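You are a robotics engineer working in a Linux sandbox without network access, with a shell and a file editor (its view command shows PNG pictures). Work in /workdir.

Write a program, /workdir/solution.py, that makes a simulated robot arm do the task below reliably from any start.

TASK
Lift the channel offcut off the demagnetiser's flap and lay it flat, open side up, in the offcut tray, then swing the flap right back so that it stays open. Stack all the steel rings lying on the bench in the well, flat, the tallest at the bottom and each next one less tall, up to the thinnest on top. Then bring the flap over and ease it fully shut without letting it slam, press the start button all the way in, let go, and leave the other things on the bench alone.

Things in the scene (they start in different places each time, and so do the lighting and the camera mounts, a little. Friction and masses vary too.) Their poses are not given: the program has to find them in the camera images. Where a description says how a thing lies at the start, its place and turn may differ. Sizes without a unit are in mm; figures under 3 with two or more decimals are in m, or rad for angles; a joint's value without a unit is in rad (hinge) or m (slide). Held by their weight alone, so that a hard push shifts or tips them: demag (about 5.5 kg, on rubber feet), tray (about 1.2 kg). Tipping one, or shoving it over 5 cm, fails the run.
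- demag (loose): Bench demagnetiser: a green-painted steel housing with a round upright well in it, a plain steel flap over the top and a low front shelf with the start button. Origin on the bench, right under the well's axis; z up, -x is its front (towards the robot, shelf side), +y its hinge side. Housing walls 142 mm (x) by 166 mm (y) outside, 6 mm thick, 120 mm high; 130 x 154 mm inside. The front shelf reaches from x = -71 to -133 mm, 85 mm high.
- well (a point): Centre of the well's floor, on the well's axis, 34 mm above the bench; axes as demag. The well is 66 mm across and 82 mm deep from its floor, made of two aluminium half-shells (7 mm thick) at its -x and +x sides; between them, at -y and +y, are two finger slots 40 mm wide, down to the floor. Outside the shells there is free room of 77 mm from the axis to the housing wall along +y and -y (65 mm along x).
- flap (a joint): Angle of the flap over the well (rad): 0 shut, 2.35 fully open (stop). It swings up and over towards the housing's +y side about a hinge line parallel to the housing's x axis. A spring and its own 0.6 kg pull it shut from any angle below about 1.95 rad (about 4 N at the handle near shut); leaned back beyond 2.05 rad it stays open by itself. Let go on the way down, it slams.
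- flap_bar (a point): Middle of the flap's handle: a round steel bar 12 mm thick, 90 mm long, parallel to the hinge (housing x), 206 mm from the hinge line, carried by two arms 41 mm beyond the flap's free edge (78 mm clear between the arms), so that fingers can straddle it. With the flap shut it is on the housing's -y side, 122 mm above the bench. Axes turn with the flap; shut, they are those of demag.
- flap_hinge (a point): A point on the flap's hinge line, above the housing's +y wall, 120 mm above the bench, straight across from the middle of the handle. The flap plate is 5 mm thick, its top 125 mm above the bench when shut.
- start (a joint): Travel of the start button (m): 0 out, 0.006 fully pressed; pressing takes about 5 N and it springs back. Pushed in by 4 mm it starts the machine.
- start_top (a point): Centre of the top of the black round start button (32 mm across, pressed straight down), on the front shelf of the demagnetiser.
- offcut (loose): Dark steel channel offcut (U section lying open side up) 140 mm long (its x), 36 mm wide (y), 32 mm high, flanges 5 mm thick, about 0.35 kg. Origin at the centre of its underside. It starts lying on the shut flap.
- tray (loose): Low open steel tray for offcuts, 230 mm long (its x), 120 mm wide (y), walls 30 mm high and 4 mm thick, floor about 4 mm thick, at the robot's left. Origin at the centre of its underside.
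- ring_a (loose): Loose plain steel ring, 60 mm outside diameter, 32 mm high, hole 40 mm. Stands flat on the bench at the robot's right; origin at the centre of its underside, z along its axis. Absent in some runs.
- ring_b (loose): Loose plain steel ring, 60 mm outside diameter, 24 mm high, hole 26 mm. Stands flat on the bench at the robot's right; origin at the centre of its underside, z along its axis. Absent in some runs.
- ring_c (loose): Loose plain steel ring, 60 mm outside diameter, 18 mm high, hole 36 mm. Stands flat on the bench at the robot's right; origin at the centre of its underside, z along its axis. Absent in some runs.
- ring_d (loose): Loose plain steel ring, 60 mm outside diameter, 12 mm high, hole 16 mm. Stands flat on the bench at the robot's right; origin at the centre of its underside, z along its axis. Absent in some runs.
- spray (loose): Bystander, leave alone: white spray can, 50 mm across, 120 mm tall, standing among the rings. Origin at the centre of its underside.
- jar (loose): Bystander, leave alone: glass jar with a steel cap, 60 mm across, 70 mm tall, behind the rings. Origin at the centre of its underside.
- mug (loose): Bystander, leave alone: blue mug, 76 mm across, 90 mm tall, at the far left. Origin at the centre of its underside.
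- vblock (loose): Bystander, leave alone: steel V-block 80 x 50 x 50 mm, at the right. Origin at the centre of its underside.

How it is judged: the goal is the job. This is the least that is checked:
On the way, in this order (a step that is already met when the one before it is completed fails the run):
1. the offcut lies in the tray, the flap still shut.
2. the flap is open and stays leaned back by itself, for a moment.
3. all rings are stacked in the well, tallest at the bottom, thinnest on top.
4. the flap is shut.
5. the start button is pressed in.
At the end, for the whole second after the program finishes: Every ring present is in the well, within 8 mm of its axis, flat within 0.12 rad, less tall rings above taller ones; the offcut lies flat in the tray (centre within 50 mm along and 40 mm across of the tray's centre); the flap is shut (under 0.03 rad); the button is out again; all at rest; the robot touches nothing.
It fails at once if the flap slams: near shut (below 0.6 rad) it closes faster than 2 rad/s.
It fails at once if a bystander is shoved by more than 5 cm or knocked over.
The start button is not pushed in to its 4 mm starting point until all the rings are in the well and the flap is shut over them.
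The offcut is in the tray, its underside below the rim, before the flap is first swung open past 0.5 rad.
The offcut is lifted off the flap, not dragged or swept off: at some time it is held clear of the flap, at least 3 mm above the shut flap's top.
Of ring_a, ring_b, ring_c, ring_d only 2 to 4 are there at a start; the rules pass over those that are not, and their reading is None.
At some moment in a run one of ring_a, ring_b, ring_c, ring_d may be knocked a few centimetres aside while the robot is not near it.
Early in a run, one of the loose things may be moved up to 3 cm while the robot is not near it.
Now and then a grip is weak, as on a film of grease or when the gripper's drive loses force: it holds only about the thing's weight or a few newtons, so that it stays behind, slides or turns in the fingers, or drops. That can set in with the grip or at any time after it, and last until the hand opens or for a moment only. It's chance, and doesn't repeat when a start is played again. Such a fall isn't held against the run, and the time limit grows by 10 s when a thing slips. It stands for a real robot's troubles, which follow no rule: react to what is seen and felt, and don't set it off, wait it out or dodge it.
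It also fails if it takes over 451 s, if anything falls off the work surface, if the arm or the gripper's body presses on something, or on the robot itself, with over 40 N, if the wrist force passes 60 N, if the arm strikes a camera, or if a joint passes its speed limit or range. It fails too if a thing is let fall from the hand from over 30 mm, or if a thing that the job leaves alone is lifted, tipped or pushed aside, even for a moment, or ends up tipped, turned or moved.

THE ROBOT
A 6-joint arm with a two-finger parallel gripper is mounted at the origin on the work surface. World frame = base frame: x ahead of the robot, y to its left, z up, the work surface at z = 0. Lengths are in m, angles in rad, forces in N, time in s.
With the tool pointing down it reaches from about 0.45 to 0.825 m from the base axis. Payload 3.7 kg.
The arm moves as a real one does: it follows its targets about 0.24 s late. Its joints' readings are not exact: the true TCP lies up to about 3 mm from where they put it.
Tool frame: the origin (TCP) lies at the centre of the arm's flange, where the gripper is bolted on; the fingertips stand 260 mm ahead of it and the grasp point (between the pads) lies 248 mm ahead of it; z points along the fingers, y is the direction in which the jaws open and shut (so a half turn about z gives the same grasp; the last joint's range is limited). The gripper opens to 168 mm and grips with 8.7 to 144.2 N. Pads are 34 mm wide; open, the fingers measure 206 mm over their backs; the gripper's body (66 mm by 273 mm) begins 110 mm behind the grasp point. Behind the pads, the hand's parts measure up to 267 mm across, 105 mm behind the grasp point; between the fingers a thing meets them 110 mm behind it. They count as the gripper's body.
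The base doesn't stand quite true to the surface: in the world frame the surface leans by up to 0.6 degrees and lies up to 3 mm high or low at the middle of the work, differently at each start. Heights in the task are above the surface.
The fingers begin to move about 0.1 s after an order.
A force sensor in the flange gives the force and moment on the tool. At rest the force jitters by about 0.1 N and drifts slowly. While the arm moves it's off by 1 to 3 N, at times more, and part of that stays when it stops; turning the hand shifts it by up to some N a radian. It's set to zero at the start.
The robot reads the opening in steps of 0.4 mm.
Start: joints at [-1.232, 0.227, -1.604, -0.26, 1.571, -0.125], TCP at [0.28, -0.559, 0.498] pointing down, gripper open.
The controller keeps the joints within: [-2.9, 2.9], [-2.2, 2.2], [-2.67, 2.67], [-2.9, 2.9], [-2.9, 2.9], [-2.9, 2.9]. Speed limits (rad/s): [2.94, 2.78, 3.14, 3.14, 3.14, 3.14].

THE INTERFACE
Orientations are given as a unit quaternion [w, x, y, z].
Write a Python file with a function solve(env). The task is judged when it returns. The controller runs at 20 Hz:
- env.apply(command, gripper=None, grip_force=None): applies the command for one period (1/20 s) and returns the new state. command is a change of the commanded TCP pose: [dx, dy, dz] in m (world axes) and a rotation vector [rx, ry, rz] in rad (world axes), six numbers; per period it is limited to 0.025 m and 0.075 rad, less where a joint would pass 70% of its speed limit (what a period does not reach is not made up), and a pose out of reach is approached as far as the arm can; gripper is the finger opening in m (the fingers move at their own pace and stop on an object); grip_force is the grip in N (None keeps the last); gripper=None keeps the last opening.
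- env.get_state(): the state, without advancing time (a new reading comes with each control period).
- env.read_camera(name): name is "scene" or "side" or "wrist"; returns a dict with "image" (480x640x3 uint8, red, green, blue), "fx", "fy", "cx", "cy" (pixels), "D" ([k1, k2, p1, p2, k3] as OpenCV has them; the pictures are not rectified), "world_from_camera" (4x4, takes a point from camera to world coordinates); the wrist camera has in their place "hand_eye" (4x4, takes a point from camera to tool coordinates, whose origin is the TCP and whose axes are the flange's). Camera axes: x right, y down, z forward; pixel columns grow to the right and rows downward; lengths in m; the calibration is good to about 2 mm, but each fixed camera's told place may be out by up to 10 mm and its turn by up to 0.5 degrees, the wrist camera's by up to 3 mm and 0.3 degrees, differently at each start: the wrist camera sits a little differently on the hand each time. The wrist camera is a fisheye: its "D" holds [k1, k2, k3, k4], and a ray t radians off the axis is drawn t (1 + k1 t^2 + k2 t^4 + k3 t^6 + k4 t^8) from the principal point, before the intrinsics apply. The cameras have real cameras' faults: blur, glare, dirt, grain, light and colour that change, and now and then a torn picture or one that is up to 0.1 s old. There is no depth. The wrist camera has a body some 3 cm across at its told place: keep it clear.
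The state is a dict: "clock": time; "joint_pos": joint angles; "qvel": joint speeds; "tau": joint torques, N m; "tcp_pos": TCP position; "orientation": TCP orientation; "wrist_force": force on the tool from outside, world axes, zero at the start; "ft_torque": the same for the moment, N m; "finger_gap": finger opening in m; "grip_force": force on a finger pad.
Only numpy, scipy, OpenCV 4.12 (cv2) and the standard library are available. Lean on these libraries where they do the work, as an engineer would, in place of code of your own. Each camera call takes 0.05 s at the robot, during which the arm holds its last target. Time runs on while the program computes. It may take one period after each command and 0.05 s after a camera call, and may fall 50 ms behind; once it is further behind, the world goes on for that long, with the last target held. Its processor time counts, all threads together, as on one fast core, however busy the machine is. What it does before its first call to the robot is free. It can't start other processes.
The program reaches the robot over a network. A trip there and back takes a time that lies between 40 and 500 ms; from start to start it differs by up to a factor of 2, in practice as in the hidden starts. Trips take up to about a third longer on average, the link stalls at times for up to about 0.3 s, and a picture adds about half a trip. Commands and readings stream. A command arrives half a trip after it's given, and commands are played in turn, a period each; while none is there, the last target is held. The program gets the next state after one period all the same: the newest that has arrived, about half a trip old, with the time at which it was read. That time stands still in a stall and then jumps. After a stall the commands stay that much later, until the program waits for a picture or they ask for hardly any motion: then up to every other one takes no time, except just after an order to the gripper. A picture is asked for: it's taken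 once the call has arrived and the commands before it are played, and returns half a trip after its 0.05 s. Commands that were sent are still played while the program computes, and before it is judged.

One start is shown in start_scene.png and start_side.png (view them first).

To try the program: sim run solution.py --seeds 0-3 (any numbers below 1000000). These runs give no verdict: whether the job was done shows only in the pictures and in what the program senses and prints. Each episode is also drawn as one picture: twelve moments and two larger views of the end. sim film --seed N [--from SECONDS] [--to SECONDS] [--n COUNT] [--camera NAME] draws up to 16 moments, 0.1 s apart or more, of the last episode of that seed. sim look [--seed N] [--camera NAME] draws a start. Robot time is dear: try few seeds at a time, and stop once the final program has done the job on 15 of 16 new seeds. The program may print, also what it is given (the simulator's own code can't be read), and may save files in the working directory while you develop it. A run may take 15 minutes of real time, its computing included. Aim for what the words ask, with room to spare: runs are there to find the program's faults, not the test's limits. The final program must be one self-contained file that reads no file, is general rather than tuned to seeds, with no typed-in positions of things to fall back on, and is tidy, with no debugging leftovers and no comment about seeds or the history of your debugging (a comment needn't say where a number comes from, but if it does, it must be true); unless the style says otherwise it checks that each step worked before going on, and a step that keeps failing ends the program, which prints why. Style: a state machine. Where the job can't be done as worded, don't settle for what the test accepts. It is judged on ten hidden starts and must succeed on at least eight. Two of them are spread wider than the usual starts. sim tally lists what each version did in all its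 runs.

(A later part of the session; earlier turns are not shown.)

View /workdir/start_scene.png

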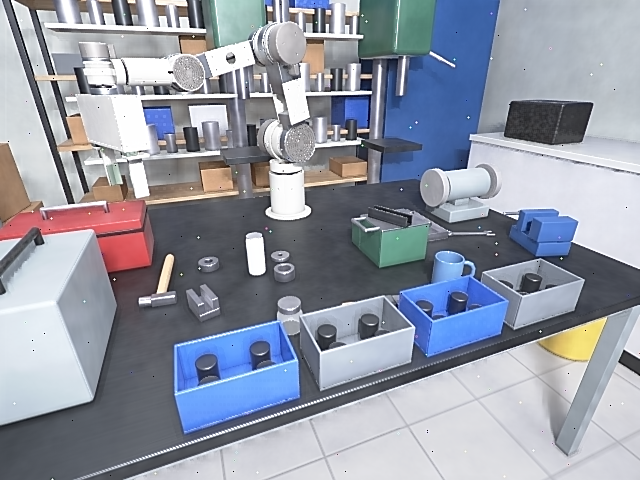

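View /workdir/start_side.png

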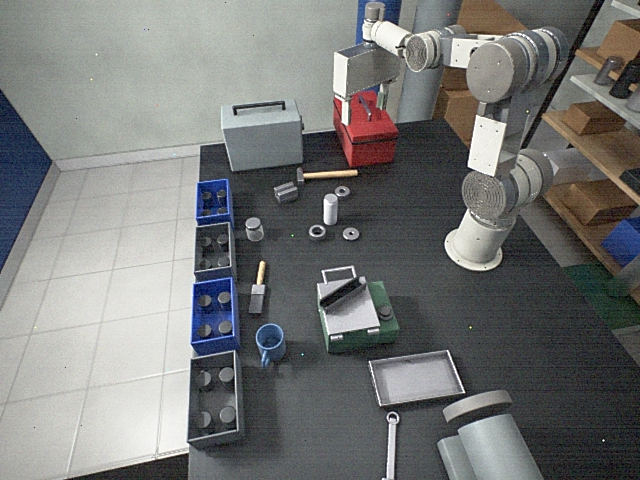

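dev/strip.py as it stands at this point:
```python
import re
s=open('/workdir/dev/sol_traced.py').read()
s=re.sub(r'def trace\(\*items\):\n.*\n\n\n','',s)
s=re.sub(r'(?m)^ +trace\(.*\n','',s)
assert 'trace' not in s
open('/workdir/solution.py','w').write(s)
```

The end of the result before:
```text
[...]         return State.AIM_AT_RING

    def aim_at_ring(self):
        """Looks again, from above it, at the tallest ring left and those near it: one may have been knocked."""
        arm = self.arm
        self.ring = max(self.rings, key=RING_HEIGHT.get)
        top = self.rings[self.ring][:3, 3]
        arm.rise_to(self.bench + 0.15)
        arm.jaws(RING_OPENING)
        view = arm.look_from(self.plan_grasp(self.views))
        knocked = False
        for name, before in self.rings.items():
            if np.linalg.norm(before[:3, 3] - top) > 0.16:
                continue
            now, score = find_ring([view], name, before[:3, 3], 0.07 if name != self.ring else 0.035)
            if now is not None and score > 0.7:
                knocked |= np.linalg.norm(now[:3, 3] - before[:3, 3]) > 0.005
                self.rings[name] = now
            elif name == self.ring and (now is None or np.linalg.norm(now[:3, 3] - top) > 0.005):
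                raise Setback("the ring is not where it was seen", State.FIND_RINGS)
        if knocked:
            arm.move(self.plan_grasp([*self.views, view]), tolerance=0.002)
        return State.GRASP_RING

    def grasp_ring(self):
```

```bash
cd /workdir && sed -n '1,66p;160,235p;375,545p' solution.py
```

```bash
cd /workdir && sed -n '/^def roll_clear/,/    def grasp_offcut/p' solution.py; sed -n '/    def check_stack/,$p' solution.py
```

```text
"""Loads the bench demagnetiser with its rings and starts it.

Everything is found with the wrist camera: outlines of the things are first
searched for in pictures redrawn from above, then fitted to the edges in the
pictures themselves. The job is the state machine in class Job.
Lengths are in m, angles in rad, forces in N.
"""
from collections import Counter
from enum import Enum, auto
from itertools import product

import cv2
import numpy as np
from scipy.ndimage import distance_transform_edt, grey_opening
from scipy.optimize import least_squares, linear_sum_assignment
from scipy.spatial.transform import Rotation

cv2.setNumThreads(1)

# ---------------------------------------------------------------- dimensions
TIP = 0.260                    # flange to fingertips
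FINGER = 0.019                 # thickness of a finger with its pad
PAD_HALF = 0.017
BODY_HALF = (0.033, 0.1365)    # gripper body, along tool x and y
BODY_ABOVE_TIP = 0.122
CARRIAGE_HALF, CARRIAGE_LENGTH, CARRIAGE_ABOVE_TIP = 0.030, 0.052, 0.108    # what a finger hangs from

SHOULDER_Z, ARM_OFFSET = 0.3096, 0.078     # the arm's links, fitted to its joint and TCP readings
WRIST_LINK, FLANGE_LINK = 0.2302, 0.0535
EASY_STRETCH = 0.61            # shoulder to wrist; the elbow is straight at 0.66

FLAP_TOP = 0.125
HINGE_Y, HINGE_Z = 0.083, 0.120
BAR_RADIUS = 0.206             # hinge line to the handle's axis
FLAP_STOP = 2.35
RIM_Z = 0.120
SHELL_TOP = 0.116
WELL_FLOOR = 0.034
COLLAR_RADIUS, COLLAR_TOP = 0.0235, 0.095    # the collar round the button, measured in pictures
BUTTON_TOP, BUTTON_TRAVEL = 0.109, 0.006

OFFCUT_LENGTH, OFFCUT_HEIGHT = 0.140, 0.032
TRAY_RIM, TRAY_FLOOR = 0.030, 0.004
SPRAY, JAR = (0.025, 0.120), (0.030, 0.070)    # radius, height
VBLOCK_HEIGHT = 0.050
RING_RADIUS = 0.030
RING_HEIGHT = {"ring_a": 0.032, "ring_b": 0.024, "ring_c": 0.018, "ring_d": 0.012}
RING_HOLE = {"ring_a": 0.020, "ring_b": 0.013, "ring_c": 0.018, "ring_d": 0.008}    # radius

# ---------------------------------------------------------------- choices
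GRIP = 16.0                    # low enough for a held thing to slide before the wrist is overloaded
OFFCUT_GRASP = 0.009           # fingertips above the underside of the thing gripped
RING_GRASP = {"ring_a": 0.010, "ring_b": 0.008, "ring_c": 0.006, "ring_d": 0.0045}
HIGH_GRASP = {"ring_a": 0.022, "ring_b": 0.015}    # where the hand has to stay above something
OFFCUT_OPENING, RING_OPENING = 0.166, 0.080
CARRY_Z = 0.145                # underside of a carried ring: above the spray can and the housing
TRIES = 4                      # setbacks of one kind that end the program

# The parts of the bench that are searched: ahead of the robot, at its left and at its right.
MACHINE_AREA = (0.62, 0.12), (0.34, 0.38)    # centre, half sizes
TRAY_AREA = (0.5, 0.38), 0.25                # centre, radius
RING_AREA = (0.52, -0.25), (0.34, 0.45)      # centre, half sizes


# ---------------------------------------------------------------- geometry
def frame(pos=(0, 0, 0), rotvec=(0, 0, 0)):
TRAY = rectangle(-0.115, 0.115, -0.060, 0.060)
OFFCUT_SIDES = with_opposite(line((-0.068, -0.018, 0), (0.068, -0.018, 0)))
OFFCUT_ENDS = with_opposite(line((0.070, -0.010, -0.027), (0.070, 0.010, -0.027), 0.002))    # of its floor
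OFFCUT = np.concatenate([OFFCUT_SIDES, OFFCUT_ENDS])
VBLOCK = with_opposite(rectangle(-0.040, 0.040, 0.010, 0.025))    # the lands beside its groove
RING_EDGE = circle(RING_RADIUS)
HOLE_EDGE = {name: circle(radius, 32)[:, ::-1] for name, radius in RING_HOLE.items()}
RING = {name: np.concatenate([RING_EDGE, hole]) for name, hole in HOLE_EDGE.items()}


# ---------------------------------------------------------------- pictures
class View:
    """A wrist camera picture and the pose of the flange when it was taken."""

    def __init__(self, shot, tool, gap, hand_eye):
        self.tool, self.gap, self.hand_eye = tool, gap, hand_eye
        self.focal = np.array([shot["fx"], shot["fy"]])
        self.centre = np.array([shot["cx"], shot["cy"]])
        self.distortion = np.asarray(shot["D"], float)
        image = cv2.GaussianBlur(shot["image"].astype(np.float32), (0, 0), 0.6)
        red, green, blue = cv2.split(image)
        self.green = green - (red + blue) / 2
        self.redness = (red - np.maximum(green, blue)) / (red + 20)
        self.brightness = cv2.cvtColor(image, cv2.COLOR_RGB2GRAY)
        self.free = self.free_of_hand()
        self.grey = np.maximum(self.brightness - self.glare(), 0)

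    @property
    def position(self):
        return (self.tool @ self.hand_eye)[:3, 3]

    def project(self, points, hand_eye=None):
        q = local(self.tool @ (self.hand_eye if hand_eye is None else hand_eye), points)
        r = np.hypot(q[..., 0], q[..., 1]) + 1e-12
        t = np.arctan2(r, q[..., 2])
        bent = t * np.polyval([*self.distortion[::-1], 1.0], t * t)
        return q[..., :2] * (bent / r)[..., None] * self.focal + self.centre

    def free_of_hand(self):
        """Mask of the pixels that show neither the hand nor the lens's dark rim."""
        def pixels(points):
            return np.round(self.project(transform(self.tool, points))).astype(np.int32)

        height, width = self.brightness.shape
        hand = np.zeros((height, width), np.uint8)
        body = TIP - BODY_ABOVE_TIP
        edge = pixels(np.linspace((BODY_HALF[0], -0.6, body), (BODY_HALF[0], 0.6, body), 120))
        cv2.fillPoly(hand, [np.vstack([edge, [(width, height), (0, height)]])], 1)
        finger, carriage = (PAD_HALF, FINGER, TIP), (CARRIAGE_HALF, CARRIAGE_LENGTH, TIP - CARRIAGE_ABOVE_TIP)
        for half, thickness, end in (finger, carriage):
            for side in (-1, 1):
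                box = [(x, side * (self.gap / 2 + y), z)
                       for x in (-half, half) for y in (0.0, thickness) for z in (body, end)]
                cv2.fillConvexPoly(hand, cv2.convexHull(pixels(box)), 1)
        lens = cv2.circle(np.zeros_like(hand), tuple(np.round(self.centre).astype(int)), 270, 1, -1)
        return lens * (1 - cv2.dilate(hand, np.ones((5, 5), np.uint8)))

    def ignore(self, points):
        """Takes the convex thing with these points out of the free pixels."""
        cv2.fillConvexPoly(self.free, cv2.convexHull(np.round(self.project(points)).astype(np.int32)), 0)

    def glare(self, cell=16):
        """The veil that glare lays over the picture: a smooth sheet just under its darkest pixels."""
        cells = np.s_[cell // 2::cell, cell // 2::cell]
        darkest = cv2.erode(cv2.blur(self.brightness, (5, 5)), np.ones((cell, cell), np.uint8))[cells]
        nearest_free = distance_transform_edt(self.free[cells] == 0, return_distances=False, return_indices=True)
        dome = -0.01 * cell ** 2 * (np.mgrid[-8:9, -8:9] ** 2).sum(0)
        sheet = grey_opening(darkest[tuple(nearest_free)], structure=dome, mode="nearest")
        return cv2.resize(cv2.GaussianBlur(sheet, (0, 0), 1.0), self.brightness.shape[::-1])

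    @staticmethod
    def sample(image, uv):
        uv = uv.astype(np.float32)
        return cv2.remap(image, uv[..., 0], uv[..., 1], cv2.INTER_LINEAR)

    def find_edges(self, pieces, reach, signed, masked):


# ---------------------------------------------------------------- finding the things
# Unless it says otherwise, each returns the pose of the thing's top face, or None.
ALL_TURNS = np.arange(-np.pi / 2, np.pi / 2, 0.035)


def find_flap(views, z, centre, half, yaws):
    plan = Plan(views, z, centre, half, 0.003)
    score, pose = plan.best(lambda yaw: plan.match(np.concatenate([PLATE, HANDLE]), yaw), yaws)
    handle = plan.match(HANDLE, yaw_of(pose))[plan.near(pose[:3, 3], 0.004)].max()
    return pose if score > 0.25 and handle > 0.15 else None


def find_well(view, top):
    """The tops of the well's shells, up to 5 cm from the pose top."""
    plan = Plan([view], top[2, 3], top[:3, 3], 0.1)
    score, pose = plan.best(lambda yaw: plan.match(SHELLS, yaw, signed=True),
                            yaw_of(top) + np.linspace(-0.35, 0.35, 15), plan.near(top[:3, 3], 0.05))
    pose, support = fit_outline([view], SHELLS, pose, (0.004, 0.004, 0, 0, 0, 0.05), True)
    return pose if score > 0.4 and support > 0.5 else None


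def find_tray(views, z, centre, radius, yaws):
    plan = Plan(views, z, centre, radius + 0.13, 0.003)
    score, pose = plan.best(lambda yaw: plan.match(TRAY, yaw), yaws, plan.near(centre, radius))
    pose, support = fit_outline(views, TRAY, pose, (0.004, 0.004, 0, 0, 0, 0.03))
    return pose if score > 0.15 and support > 0.3 else None


def find_offcut(views, z, centre, radius):
    """The offcut lying on a bright surface at height z."""
    top, floor = (Plan(views, z + height, centre, radius + 0.08) for height in (OFFCUT_HEIGHT, 0.005))

    def score_at(yaw):
        return (0.35 * top.match(OFFCUT_SIDES, yaw) + 0.2 * floor.match(OFFCUT_ENDS, yaw)
                + 0.4 * np.minimum(floor.dark_channel(yaw), 1.5))

    score, pose = top.best(score_at, ALL_TURNS, top.near(centre, radius))
    # Its shadow and the flanges' inner edges run beside its sides, so the fit is started from several places.
    starts = [pose @ planar(0, y, 0, yaw) for y in (0, -0.003, 0.003) for yaw in (0, -0.035, 0.035)]
    pose, support = max((fit_outline(views, OFFCUT, start, (0.004, 0.004, 0, 0, 0, 0.05)) for start in starts),
                        key=lambda fit: fit[1])
    return pose if score > 0.45 and support > 0.4 else None


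def find_ring(views, name, top, radius, height_leeway=0.0):
    """The named ring within radius of where its top is thought to be; also returns its score."""
    plan = Plan(views, top[2], top, radius + 0.04, 0.0015)
    score, pose = plan.best(lambda _: plan.match_ring(name), allowed=plan.near(top, radius))
    pose, support = fit_outline(views, RING[name], pose, (0.003, 0.003, height_leeway, 0, 0, 0), True, (2, 2, 1.5))
    return (pose if score > 0.3 and support > 0.5 else None), score


def find_rings(views, bench, centre, half, names):
    """Those of the named rings that stand on the bench, as a dict from name to pose.

    Also returns whether anything looked only partly like a ring, as one does that is knocked between two views."""
    plans = {name: Plan(views, bench + RING_HEIGHT[name], centre, half) for name in names}
    grid = plans[names[0]]
    scores = np.max([plan.match_ring(name) for name, plan in plans.items()], 0)
    scores *= grid.near(np.zeros(2), 0.86) * grid.seen_twice
    merits, tops, doubt = [], [], False
    while len(merits) < 7:
        score, spot = grid.best(lambda _: scores)
        if score < 0.35:
            break
        scores[grid.near(spot[:3, 3], 0.045)] = 0
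        nearest = sorted(views, key=lambda view: np.linalg.norm(view.position - spot[:3, 3]))[:3]
        merits.append([])
        tops.append([])
        for name in names:
            plan = plans[name]
            start = plan.best(lambda _: plan.match_ring(name), allowed=plan.near(spot[:3, 3], 0.012))[1]
            top, support = fit_outline(nearest, RING[name], start, (0.003, 0.003, 0.002, 0, 0, 0), True, (2, 2, 1.5))
            merits[-1].append(support - ((top[2, 3] - start[2, 3]) / 0.018) ** 2)
            tops[-1].append(top)
        doubt |= score > 0.4 and max(merits[-1]) < 0.65
    gain = np.maximum(np.reshape(merits, (-1, len(names))) - 0.45, 0)
    pairs = zip(*linear_sum_assignment(gain, maximize=True))
    return {names[j]: tops[i][j] for i, j in pairs if gain[i, j] > 0}, doubt


def find_bystanders(views, bench, centre, half, rings):
    """The spray can and the jar, as (position of the top, radius)."""
    found = []
    for radius, height in (SPRAY, JAR):
        plan = Plan(views, bench + height, centre, half)
        scores = plan.match(circle(radius), signed=True) * plan.seen_twice
        for taken in [ring[:3, 3] for ring in rings.values()] + [top for top, _ in found]:
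            scores[plan.near(taken, 0.045)] = 0
        score, pose = plan.best(lambda _: scores)
        if score > 0.3:
            found.append((pose[:3, 3], radius))
    return found


def find_vblock(views, bench, centre, half, rings):
    """The V-block if it is near a ring, as a list of (points of the top, radius round them)."""
    plan = Plan(views, bench + VBLOCK_HEIGHT, centre, half, 0.003)
    near = np.any([plan.near(ring[:3, 3], 0.13) for ring in rings.values()], 0) & (plan.seen_twice > 0.7)
    score, pose = plan.best(lambda yaw: plan.match(VBLOCK, yaw, signed=True), ALL_TURNS[::2], near)
    pose, support = fit_outline(views, VBLOCK, pose, (0.004, 0.004, 0.003, 0, 0, 0.05), True)
    return [(transform(pose, VBLOCK[:, 0]), 0.0)] if score > 0.5 and support > 0.45 else []


def find_toolbox(views, bench, centre, half):
    """The red toolbox, as a list of (points of the top, radius round them).

    Its height is not known: all that it may fill at the level of the gripper's body counts as very tall."""
    plan = Plan([], bench + 0.13, centre, half, 0.008)
    red, seen = np.ones_like(plan.shade, bool), np.zeros_like(plan.shade, bool)
    for view in views:
        uv = view.project(plan.points)
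        visible = view.sample(view.free, uv) > 0
        red &= ~visible | (view.sample(view.redness, uv) > 0.35)
        seen |= visible
    solid = cv2.morphologyEx((red & seen).astype(np.uint8), cv2.MORPH_OPEN, np.ones((3, 3), np.uint8)) > 0
    return [(plan.points[solid] + (0, 0, 1.0), 0.01)] if solid.any() else []


def find_button(views, demag):
    """Where on the green shelf the button and its grey collar are, in the demagnetiser's frame, or None.

    It takes views from both sides, as the hand shades the shelf."""
    cell = 0.002
    shelf = np.stack([*np.mgrid[-0.131:-0.072:cell, -0.078:0.079:cell]], -1)
    shelf = np.dstack([shelf, np.full(shelf.shape[:2], COLLAR_TOP)])
    green, light, seen = np.zeros((3, *shelf.shape[:2]), np.float32)
    for view in views:
        uv, eye = view.project(transform(demag, shelf)), local(demag, view.position)
        past_flap = shelf[..., 0] + (eye[0] - shelf[..., 0]) * (FLAP_TOP - COLLAR_TOP) / (eye[2] - COLLAR_TOP) < -0.073
        visible = past_flap & (view.sample(view.free, uv) > 0)
        green += visible * view.sample(view.green, uv)
        light += visible * (view.sample(view.brightness, uv) + 5)
        seen += visible
    greenness, seen = green / np.maximum(light, 1), (seen > 0).astype(np.float32)
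    greenness = np.minimum(greenness / max(np.median(greenness), 0.02), 1)
    radius = np.hypot(*np.mgrid[-16:17, -16:17]) * cell

    def mean_over(zone):
        total, count = (cv2.filter2D(image, -1, zone.astype(np.float32), borderType=cv2.BORDER_CONSTANT)
                        for image in (greenness, seen))
        return total / np.maximum(count, 1)

    collar = radius < COLLAR_RADIUS
    contrast = mean_over(~collar & (radius < COLLAR_RADIUS + 0.008)) - mean_over(collar)
    contrast *= box_distance(shelf - (-0.102, 0, 0), (0.012, 0.06)) < 0
    best = np.unravel_index(contrast.argmax(), contrast.shape)
    return np.r_[shelf[best][:2], BUTTON_TOP] if contrast[best] > 0.15 else None


def calibrate(flap_views, finger_views, flap):
    """Fits the camera's place on the hand and the shut flap's pose together.

    Views with the hand turned show the camera's offset from the flange's axis,
    and the fingers show its distance from the fingertips."""
    told = flap_views[0].hand_eye

    def hand_eye(x):
        return frame(x[7:10]) @ told @ frame(rotvec=x[10:13])

    def plate(x):
        return transform(flap @ frame(x[:3], x[3:6]), grown(PLATE, x[6]))

    def fingers(view):
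        return transform(view.tool, finger_outline(view.gap))

    parts = [(v, lambda x, v=v: v.project(plate(x), hand_eye(x)), False, True) for v in flap_views]
    parts += [(v, lambda x, v=v: v.project(fingers(v), hand_eye(x)), False, False) for v in finger_views]
    sigma = [0.01, 0.01, 0.005, 0.005, 0.005, 0.1, 0.0005, 0.002, 0.002, 0.002, 0.003, 0.003, 0.003]
```

```text
def roll_clear_of_flap(tip_z):
    """The least lean that keeps the gripper's body off the open flap, fingertips at tip_z in the well."""
    roll = np.linspace(0, 0.12, 25)
    y = BODY_HALF[1] * np.cos(roll) - BODY_ABOVE_TIP * np.sin(roll)
    z = tip_z + (BODY_HALF[1] + RING_RADIUS) * np.sin(roll) + BODY_ABOVE_TIP * np.cos(roll)
    room = z - HINGE_Z - (y - HINGE_Y) * np.tan(np.pi - FLAP_STOP)
    return roll[np.argmax(room > 0.012)]


def room_round_hand(hand, tops, radius):
    """How far the hand, open for a ring with its fingertips at the level frame hand, stays beside or above a thing."""
    tops = local(hand, tops)
    parts = [((PAD_HALF, RING_OPENING / 2 + FINGER), 0.0), (BODY_HALF, BODY_ABOVE_TIP),
             ((CARRIAGE_HALF, RING_OPENING / 2 + CARRIAGE_LENGTH), CARRIAGE_ABOVE_TIP)]
    return min(np.maximum(box_distance(tops, half) - radius, underside - 0.002 - tops[..., 2]).min()
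               for half, underside in parts)


def choose_grasp(views, name, top, obstacles, demag):
    """The turn and the height of the hand that leave it the most room at the ring whose top is at top.

    obstacles are the known things as (points of the top, radius round them).
    Edges in the pictures stand for all the other things."""
    plan = Plan(views, top[2], top, 0.17, 0.003)
    clutter = np.abs(plan.unsigned) * ~plan.near(top, RING_RADIUS + 0.008)
    obstacles = [*obstacles, (transform(demag @ planar(0, 0, RIM_Z), HOUSING[:, 0]), 0.0)]

    def rooms(yaw, grasp):
        hand = planar(*top[:2], demag[2, 3] + grasp, yaw)
        return np.array([room_round_hand(hand, *obstacle) for obstacle in obstacles])

    def cost_of_turn(yaw):
        hand = planar(*top, yaw)
        cells = local(hand, plan.points)
        total = 0.05 * abs(yaw - yaw_of(demag))
        total += 3 * clutter[box_distance(cells, (PAD_HALF, RING_OPENING / 2 + FINGER)) < 0.01].mean()
        total += clutter[box_distance(cells, BODY_HALF) < 0.01].mean()
        for tops, radius in obstacles:
            tops = local(hand, tops)
            if np.max(tops[..., 2]) > 0.06 and box_distance(tops - (0.03, 0, 0), (0.03, 0.03)).min() < radius:
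                total += 0.3    # it would hide the ring from the camera
        return total

    def cost(choice):
        yaw, grasp = choice
        room = rooms(yaw, grasp)
        tightness = np.sum(np.exp(-room / 0.008) + 300 * np.maximum(-room, 0))
        return turns[yaw] + tightness + 0.2 * (grasp > RING_GRASP[name])

    last_joint_zero = np.arctan2(top[1], top[0]) - np.arcsin(ARM_OFFSET / np.hypot(*top[:2]))
    turns = {yaw: cost_of_turn(yaw) for yaw in np.arange(-2.3, 2.0, 0.05) if abs(yaw - last_joint_zero) < 2.55}
    grasps = {RING_GRASP[name], HIGH_GRASP.get(name, RING_GRASP[name])}
    best = min(product(turns, grasps), key=cost)
    if rooms(*best).min() < -0.002:
        raise Setback("there is no room for the hand at the ring", State.FIND_RINGS)
    return best


def waypoint(start, goal, discs):
    """A point in plan to carry a ring through so that it passes over none of the discs, or None."""
    start, goal = start[:2], goal[:2]
    aside = np.array([goal[1] - start[1], start[0] - goal[0]]) / np.linalg.norm(goal - start)

    def cost(via):
        route = np.vstack([np.linspace(start, via, 20), np.linspace(via, goal, 20)])
        total = np.linalg.norm(via - start) + np.linalg.norm(goal - via)
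        total += 20 * max(0, abs(np.linalg.norm(via) - 0.62) - 0.18)
        for top, radius in discs:
            room = np.linalg.norm(route - top[:2], axis=1).min() - radius - RING_RADIUS
            total += (5 + 100 * top[2]) * max(0, 0.02 - room)
        return total

    via = min((start + along * (goal - start) + off * aside
               for along in (0.15, 0.3, 0.5, 0.7) for off in np.linspace(-0.15, 0.15, 11)), key=cost)
    return via if cost(via) < cost((start + goal) / 2) - 0.03 else None


# ---------------------------------------------------------------- the job
class State(Enum):
    FIND_MACHINE = auto()
    CALIBRATE = auto()
    FIND_OFFCUT = auto()
    GRASP_OFFCUT = auto()
    PLACE_OFFCUT = auto()
    CHECK_OFFCUT = auto()
    OPEN_FLAP = auto()
    MEASURE_WELL = auto()
    FIND_RINGS = auto()
    AIM_AT_RING = auto()
    GRASP_RING = auto()
    CARRY_RING = auto()
    INSERT_RING = auto()
    SET_RING_DOWN = auto()
    CHECK_STACK = auto()
    TAKE_RING_OUT = auto()
    CLOSE_FLAP = auto()
    FIND_BUTTON = auto()
    PRESS_BUTTON = auto()
    DONE = auto()


class Job:
    """Each state is the method of its name, which returns the next state or raises Setback."""

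    def __init__(self, env):
        self.arm = Arm(env)
        self.demag = None         # pose of its origin, on the bench
        self.pitch = 0.0          # of the hand at the open flap's handle
        self.tray = None          # pose of its rim
        self.offcut = None        # pose of its top
        self.button = None        # position of its top
        self.views = []           # the last survey
        self.bystanders = []      # (position of the top, radius)
        self.boxes = []           # V-block and toolbox, as (points of the top, radius round them)
        self.rings = {}           # name to pose of the top, for those on the bench
        self.known = set()        # rings seen at any time
        self.look_again = False   # the last survey left a doubt, and is repeated once
        self.stack = []           # rings in the well, from the bottom
        self.ring = None          # the one being handled
        self.yaw = 0.0            # turn of the hand when taking it
        self.grasp = 0.0          # fingertips above its underside
        self.home = None          # where its top was when it was taken
        self.seated = False       # it was felt to stand on the stack
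        self.not_on_bench = False    # it is lost, and the bench has been searched for it

    def run(self):
        state, setbacks = State.FIND_MACHINE, Counter()
        while state is not State.DONE:
            try:
                state = getattr(self, state.name.lower())()
            except Setback as setback:
                print(f"{state.name}: {setback}")
                kind = (state, self.ring, str(setback))
                setbacks[kind] += 1
                if setbacks[kind] >= TRIES:
                    print(f"Stopped: {state.name} keeps failing: {setback}")
                    return
                state = setback.resume or state
        print("Done:", ", ".join(self.stack), "stacked, flap shut, start button pressed")

    # ---- shared steps
    @property
    def bench(self):
        return self.demag[2, 3]

    def over_demag(self, x, y, z, turn=0.0, roll=0.0):
        return hand_pose(transform(self.demag, (x, y, z)), yaw_of(self.demag) + turn, roll)

    def over_tray(self, z):
        """The hand with its body along the tray, where it needs no room beside it, and the camera to the right."""
        return hand_pose((*self.tray[:2, 3], self.bench + z), yaw_of(self.tray) - np.pi / 2)

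    def at_handle(self, angle, depth):
        return handle_pose(self.demag, self.pitch, angle, depth)

    def holds(self, width):
        return abs(self.arm.gap - width) < 0.008

    def fit_flap(self, views):
        """Updates the demagnetiser's pose from its flap; False unless the flap is seen to be shut."""
        flap = self.demag @ planar(0, 0, FLAP_TOP)
        found = find_flap(views, flap[2, 3], flap[:3, 3], 0.2, yaw_of(flap) + np.linspace(-0.35, 0.35, 21))
        if found is None:
            return False
        found, support = fit_outline(views, PLATE, found, (0.004, 0.004, 0.0007, 0.03, 0, 0.03))
        if support < 0.45 or abs(found[2, 1]) > 0.04:
            return False
        self.demag = planar(*found[:2, 3], found[2, 3] - FLAP_TOP, yaw_of(found))
        return True

    def fit_well(self, views, outline, sigma):
        """Updates the demagnetiser's pose from the tops of the well's shells; False if they are not seen."""
        top, support = fit_outline(views, outline, self.demag @ planar(0, 0, SHELL_TOP), sigma, True, (4, 2, 1.5))
        if support > 0.5:
            self.demag = top @ planar(0, 0, -SHELL_TOP)
        return support > 0.5

    def look_into_well(self, back=0.05):
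        self.arm.rise_to(self.bench + 0.15)
        return self.arm.look_from(self.over_demag(-back, 0, 0.15))

    def swing(self, start, stop, depth):
        """Takes the straddled handle from one angle to the other; on resistance, back again (False)."""
        arm, tare = self.arm, self.arm.force
        path = [self.at_handle(angle, depth(angle)) for angle in start + (stop - start) * eased(8.0)]
        for i, pose in enumerate(path):
            arm.step(pose)
            if np.linalg.norm(arm.force - tare) > 32:
                for earlier in path[i::-1]:
                    arm.step(earlier)
                arm.settle(0.001)
                return False
        arm.settle(0.001)
        return True

    def straddle(self, angle, opening, depth):
        arm = self.arm
        arm.jaws(opening, wait=False)
        arm.move(self.at_handle(angle, -0.03))
        arm.jaws(opening)
        arm.glide(self.at_handle(angle, -0.008), 0.08)
        if not arm.glide(self.at_handle(angle, depth), 0.025, limit=10):
            arm.glide(self.at_handle(angle, -0.03), 0.08)
            raise Setback("a finger met something on its way round the handle")
        arm.jaws(0.016)

    def leave_handle(self, angle, opening):
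        self.arm.jaws(opening)
        self.arm.glide(self.at_handle(angle, -0.035), 0.07)

    def lower(self, rest, width, height, grasp, margin):
        """Lowers the held thing to where it stands with the hand at rest; True if it was felt to land.

        Should it slip out, the fingers would close above it and come down on it, so
        they pass the height of its top, known to within margin, slowly."""
        arm, z, top = self.arm, rest[2, 3], height - grasp
        tare = arm.force
        free = arm.glide(shifted(rest, (0, 0, top + margin)), 0.05, limit=12)
        if free and self.holds(width):
            free = not arm.creep(z + top - margin, 0.0012, 7, tare)
        if free and self.holds(width) and top - margin > 0.008:
            free = arm.glide(shifted(rest, (0, 0, 0.004)), 0.03, limit=10)
        if free and self.holds(width):
            free = not arm.creep(z - min(0.6 * grasp - 0.0005, 0.006), 0.0015, 7, tare)
        if not free:
            arm.settle(0.001)
        return not free and self.holds(width)

    def ring_in_hand(self, view, if_gone):
        """Pose of the held ring's top; raises Setback if it is gone or has moved in the fingers."""
        if not self.holds(2 * RING_RADIUS):
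            raise Setback("the ring slipped out of the fingers", if_gone)
        proud = RING_HEIGHT[self.ring] - self.grasp
        gripped = view.tool @ frame((0, 0, TIP - proud), (np.pi, 0, 0))
        top, support = fit_outline([view], RING[self.ring], gripped, (0.002, 0.001, 0.003, 0, 0.1, 0), True)
        offset = local(gripped, top[:3, 3])
        lean = np.arccos(min(1.0, top[:3, 2] @ gripped[:3, 2]))
        if support < 0.3 or abs(offset[0]) > 0.003 or abs(offset[2]) > 0.004 or lean > 0.15:
            raise Setback("the ring has moved in the fingers", State.SET_RING_DOWN)
        return top

    def neighbours(self):
        return self.bystanders + [(top[:3, 3], RING_RADIUS) for name, top in self.rings.items() if name != self.ring]

    def plan_grasp(self, views):
        """Chooses how to take the ring, and returns the pose of the hand above it."""
        top = self.rings[self.ring][:3, 3]
        self.yaw, self.grasp = choose_grasp(views, self.ring, top, self.neighbours() + self.boxes, self.demag)
        return hand_pose((*top[:2], self.bench + 0.15), self.yaw)

    # ---- states
    def find_machine(self):
        self.arm.rise_to(0.23)
        self.views = [self.arm.look_from(hand_pose((x, y, 0.28), 0.0)) for x, y in ((0.48, 0.03), (0.46, 0.32))]
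        flap = find_flap(self.views, FLAP_TOP, *MACHINE_AREA, np.arange(-1.0, 1.0, 0.035))
        self.tray = find_tray(self.views, TRAY_RIM, *TRAY_AREA, ALL_TURNS)
        if flap is None or self.tray is None:
            raise Setback("the demagnetiser or the tray is not to be seen")
        self.demag = flap @ planar(0, 0, -FLAP_TOP)
        return State.CALIBRATE

    def calibrate(self):
        views = [self.arm.look_from(self.over_demag(-0.04 * np.cos(turn), -0.04 * np.sin(turn), 0.2, turn))
                 for turn in (np.pi / 2, 0.0, -np.pi / 2)]
        flap = find_flap(views, FLAP_TOP, self.demag[:3, 3], 0.2, yaw_of(self.demag) + np.linspace(-0.35, 0.35, 21))
        if flap is None:
            raise Setback("the flap is not where it was seen", State.FIND_MACHINE)
        hand_eye, flap, support = calibrate(views, views + self.views, flap)
        if support < 0.55 or np.linalg.norm(hand_eye[:3, 3] - self.arm.hand_eye[:3, 3]) > 0.008:
            raise Setback("the views of the flap do not agree", State.FIND_MACHINE)
        self.arm.hand_eye[:] = hand_eye
        self.demag = flap @ planar(0, 0, -FLAP_TOP)
        self.offcut = find_offcut(views, flap[2, 3], flap[:3, 3], 0.07)
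        return State.FIND_OFFCUT if self.offcut is None else State.GRASP_OFFCUT

    def find_offcut(self):
        arm = self.arm
        arm.rise_to(self.bench + 0.2)
        arm.jaws(OFFCUT_OPENING, wait=False)
        view = arm.look_from(self.over_demag(0, 0.06, 0.2, -np.pi / 2))
        self.fit_flap([view])
        self.offcut = find_offcut([view], self.bench + FLAP_TOP, self.demag[:3, 3], 0.08)
        if self.offcut is None:
            raise Setback("the offcut is not lying on the flap", State.CHECK_OFFCUT)
        return State.GRASP_OFFCUT

    def grasp_offcut(self):
    def check_stack(self):
        name = self.ring
        self.arm.rise_to(self.bench + 0.15)
        self.arm.jaws(RING_OPENING, wait=False)
        view = self.look_into_well()
        expected = transform(self.demag, (0, 0, WELL_FLOOR + sum(map(RING_HEIGHT.get, [*self.stack, name]))))
        top, _ = find_ring([view], name, expected, 0.007, 0.008)
        # Its rounded edge makes a ring in the dark well look a few mm lower than it is.
        seen = top is not None and -0.008 < top[2, 3] - expected[2] < 0.004
        if not (seen or self.seated):
            raise Setback("the ring is not lying flat on the stack",
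                          State.TAKE_RING_OUT if self.not_on_bench else State.FIND_RINGS)
        self.stack.append(name)
        self.rings.pop(name, None)
        self.ring = self.home = None
        self.seated = self.not_on_bench = False
        if len(self.stack) == len(RING):
            return State.CLOSE_FLAP
        return State.AIM_AT_RING if self.rings else State.FIND_RINGS

    def take_ring_out(self):
        """Grips a ring that lies askew in the well through the finger slots, and lifts it out."""
        arm, name = self.arm, self.ring
        z = WELL_FLOOR + sum(map(RING_HEIGHT.get, self.stack)) + self.grasp
        roll = roll_clear_of_flap(z)
        self.not_on_bench = False
        arm.jaws(0.084)
        arm.move(self.over_demag(0, 0, RIM_Z + 0.015, roll=roll))
        if not arm.glide(self.over_demag(0, 0, z + RING_RADIUS * np.sin(roll), roll=roll), 0.015, limit=6):
            raise Setback("a finger met something in the slots", State.CHECK_STACK)
        arm.settle()
        arm.jaws(0.0)
        if not self.holds(2 * RING_RADIUS):
            arm.jaws(0.072)
            raise Setback("the ring is not in the well, or stands on its edge there", State.FIND_RINGS)
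        arm.move(self.over_demag(0, 0, CARRY_Z + 0.02, roll=roll), 0.05, 0.002)
        if not self.holds(2 * RING_RADIUS):
            raise Setback("the ring slipped out of the fingers", State.CHECK_STACK)
        return State.SET_RING_DOWN

    def close_flap(self):
        arm = self.arm
        arm.rise_to(self.bench + 0.18)
        arm.glide(self.over_demag(-0.04, 0, 0.31))
        self.straddle(FLAP_STOP, 0.028, 0.020)
        if not self.swing(FLAP_STOP, 0.0, lambda angle: np.interp(angle, (0, 0.35), (0.019, 0.021))):
            self.leave_handle(FLAP_STOP, 0.028)
            arm.rise_to(self.bench + 0.31)
            raise Setback("the flap resists")
        self.leave_handle(0.0, 0.022)
        return State.FIND_BUTTON

    def find_button(self):
        arm = self.arm
        arm.jaws(0.1, wait=False)
        arm.rise_to(self.bench + 0.16)
        view = arm.look_from(self.over_demag(-0.07, 0, 0.16))
        if self.fit_well([view], SHELLS, (0.004, 0.004, 0, 0, 0, 0)):
            raise Setback("the flap has stayed open", State.CLOSE_FLAP)
        if not self.fit_flap([view]):
            raise Setback("the flap is not seen to be fully shut")
        views = [arm.look_from(self.over_demag(-0.07, -0.05 * side, 0.22, side * np.pi / 2)) for side in (-1, 1)]
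        button = find_button(views, self.demag)
        if button is None:
            raise Setback("the button is not to be seen")
        self.button = transform(self.demag, button)
        return State.PRESS_BUTTON

    def press_button(self):
        arm, top = self.arm, self.button[2]
        yaw = yaw_of(self.demag)
        arm.jaws(0.0, wait=False)
        arm.glide(hand_pose((*self.button[:2], self.bench + 0.15), yaw))
        arm.jaws(0.0)
        arm.move(hand_pose((*self.button[:2], top + 0.005), yaw), 0.08)
        tare, stop = arm.mean_force(), top - BUTTON_TRAVEL
        # The button's spring needs 5 N; twice that is its end stop.
        stopped = arm.creep(stop + 0.004, 0.0015, 10, tare) or arm.creep(stop - 0.004, 0.0005, 10, tare)
        pressed = stopped and arm.pose[2, 3] < stop + 0.003
        arm.move(hand_pose((*self.button[:2], self.bench + 0.16), yaw), 0.08, 0.002)
        if not pressed:
            raise Setback("the button's end stop was not felt", State.FIND_BUTTON)
        return State.DONE


def solve(env):
    Job(env).run()
```

```bash
cd /workdir && sed -i 's/plan.near(ring\[:3, 3\], 0.13)/plan.near(ring[:3, 3], 0.16)/' dev/sol_traced.py && python3 dev/strip.py && md5sum solution.py && time sim run solution.py --seeds 217-220; sim tally | tail -1
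```

```text
e2f945090be64c8678c96c4bea898973  solution.py
seed 217: ran (256.22 s, 4.12 s of it while the program computed)
  peaks (forces smoothed over 0.04 s; joint_speed as a share of its limit): {'wrist_N': 14.86, 'joint_speed': 0.45}
  printed:
    Done: ring_a, ring_b, ring_c stacked, flap shut, start button pressed
seed 218: ran (260.99 s, 4.13 s of it while the program computed)
  peaks (forces smoothed over 0.04 s; joint_speed as a share of its limit): {'wrist_N': 18.63, 'joint_speed': 0.48}
  printed:
    Done: ring_b, ring_c, ring_d stacked, flap shut, start button pressed
seed 219: ran (247.64 s, 4.14 s of it while the program computed)
  peaks (forces smoothed over 0.04 s; joint_speed as a share of its limit): {'wrist_N': 16.22, 'joint_speed': 0.48}
  printed:
    Done: ring_b, ring_d stacked, flap shut, start button pressed
seed 220: stopped at 138.34 s: the force at the wrist passed 60 N (138.34 s, 3.14 s of it while the program computed)
  peaks (forces smoothed over 0.04 s; joint_speed as a share of its limit): {'wrist_N': 60.2, 'joint_speed': 0.47}
seed 217 drawn, picture: /workdir/pics/film_73_217.png
seed 218 drawn, picture: /workdir/pics/film_73_218.png
seed 219 drawn, picture: /workdir/pics/film_73_219.png
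seed 220 drawn, picture: /workdir/pics/film_73_220.png
4 run
version 26, solution.py as it stands: 4 runs, on seeds 217-220; peak wrist force 60 N, highest fall 0 mm, largest shift of a thing to be left alone 10 mm

real	12m41.393s
user	0m0.033s
sys	0m0.028s
```

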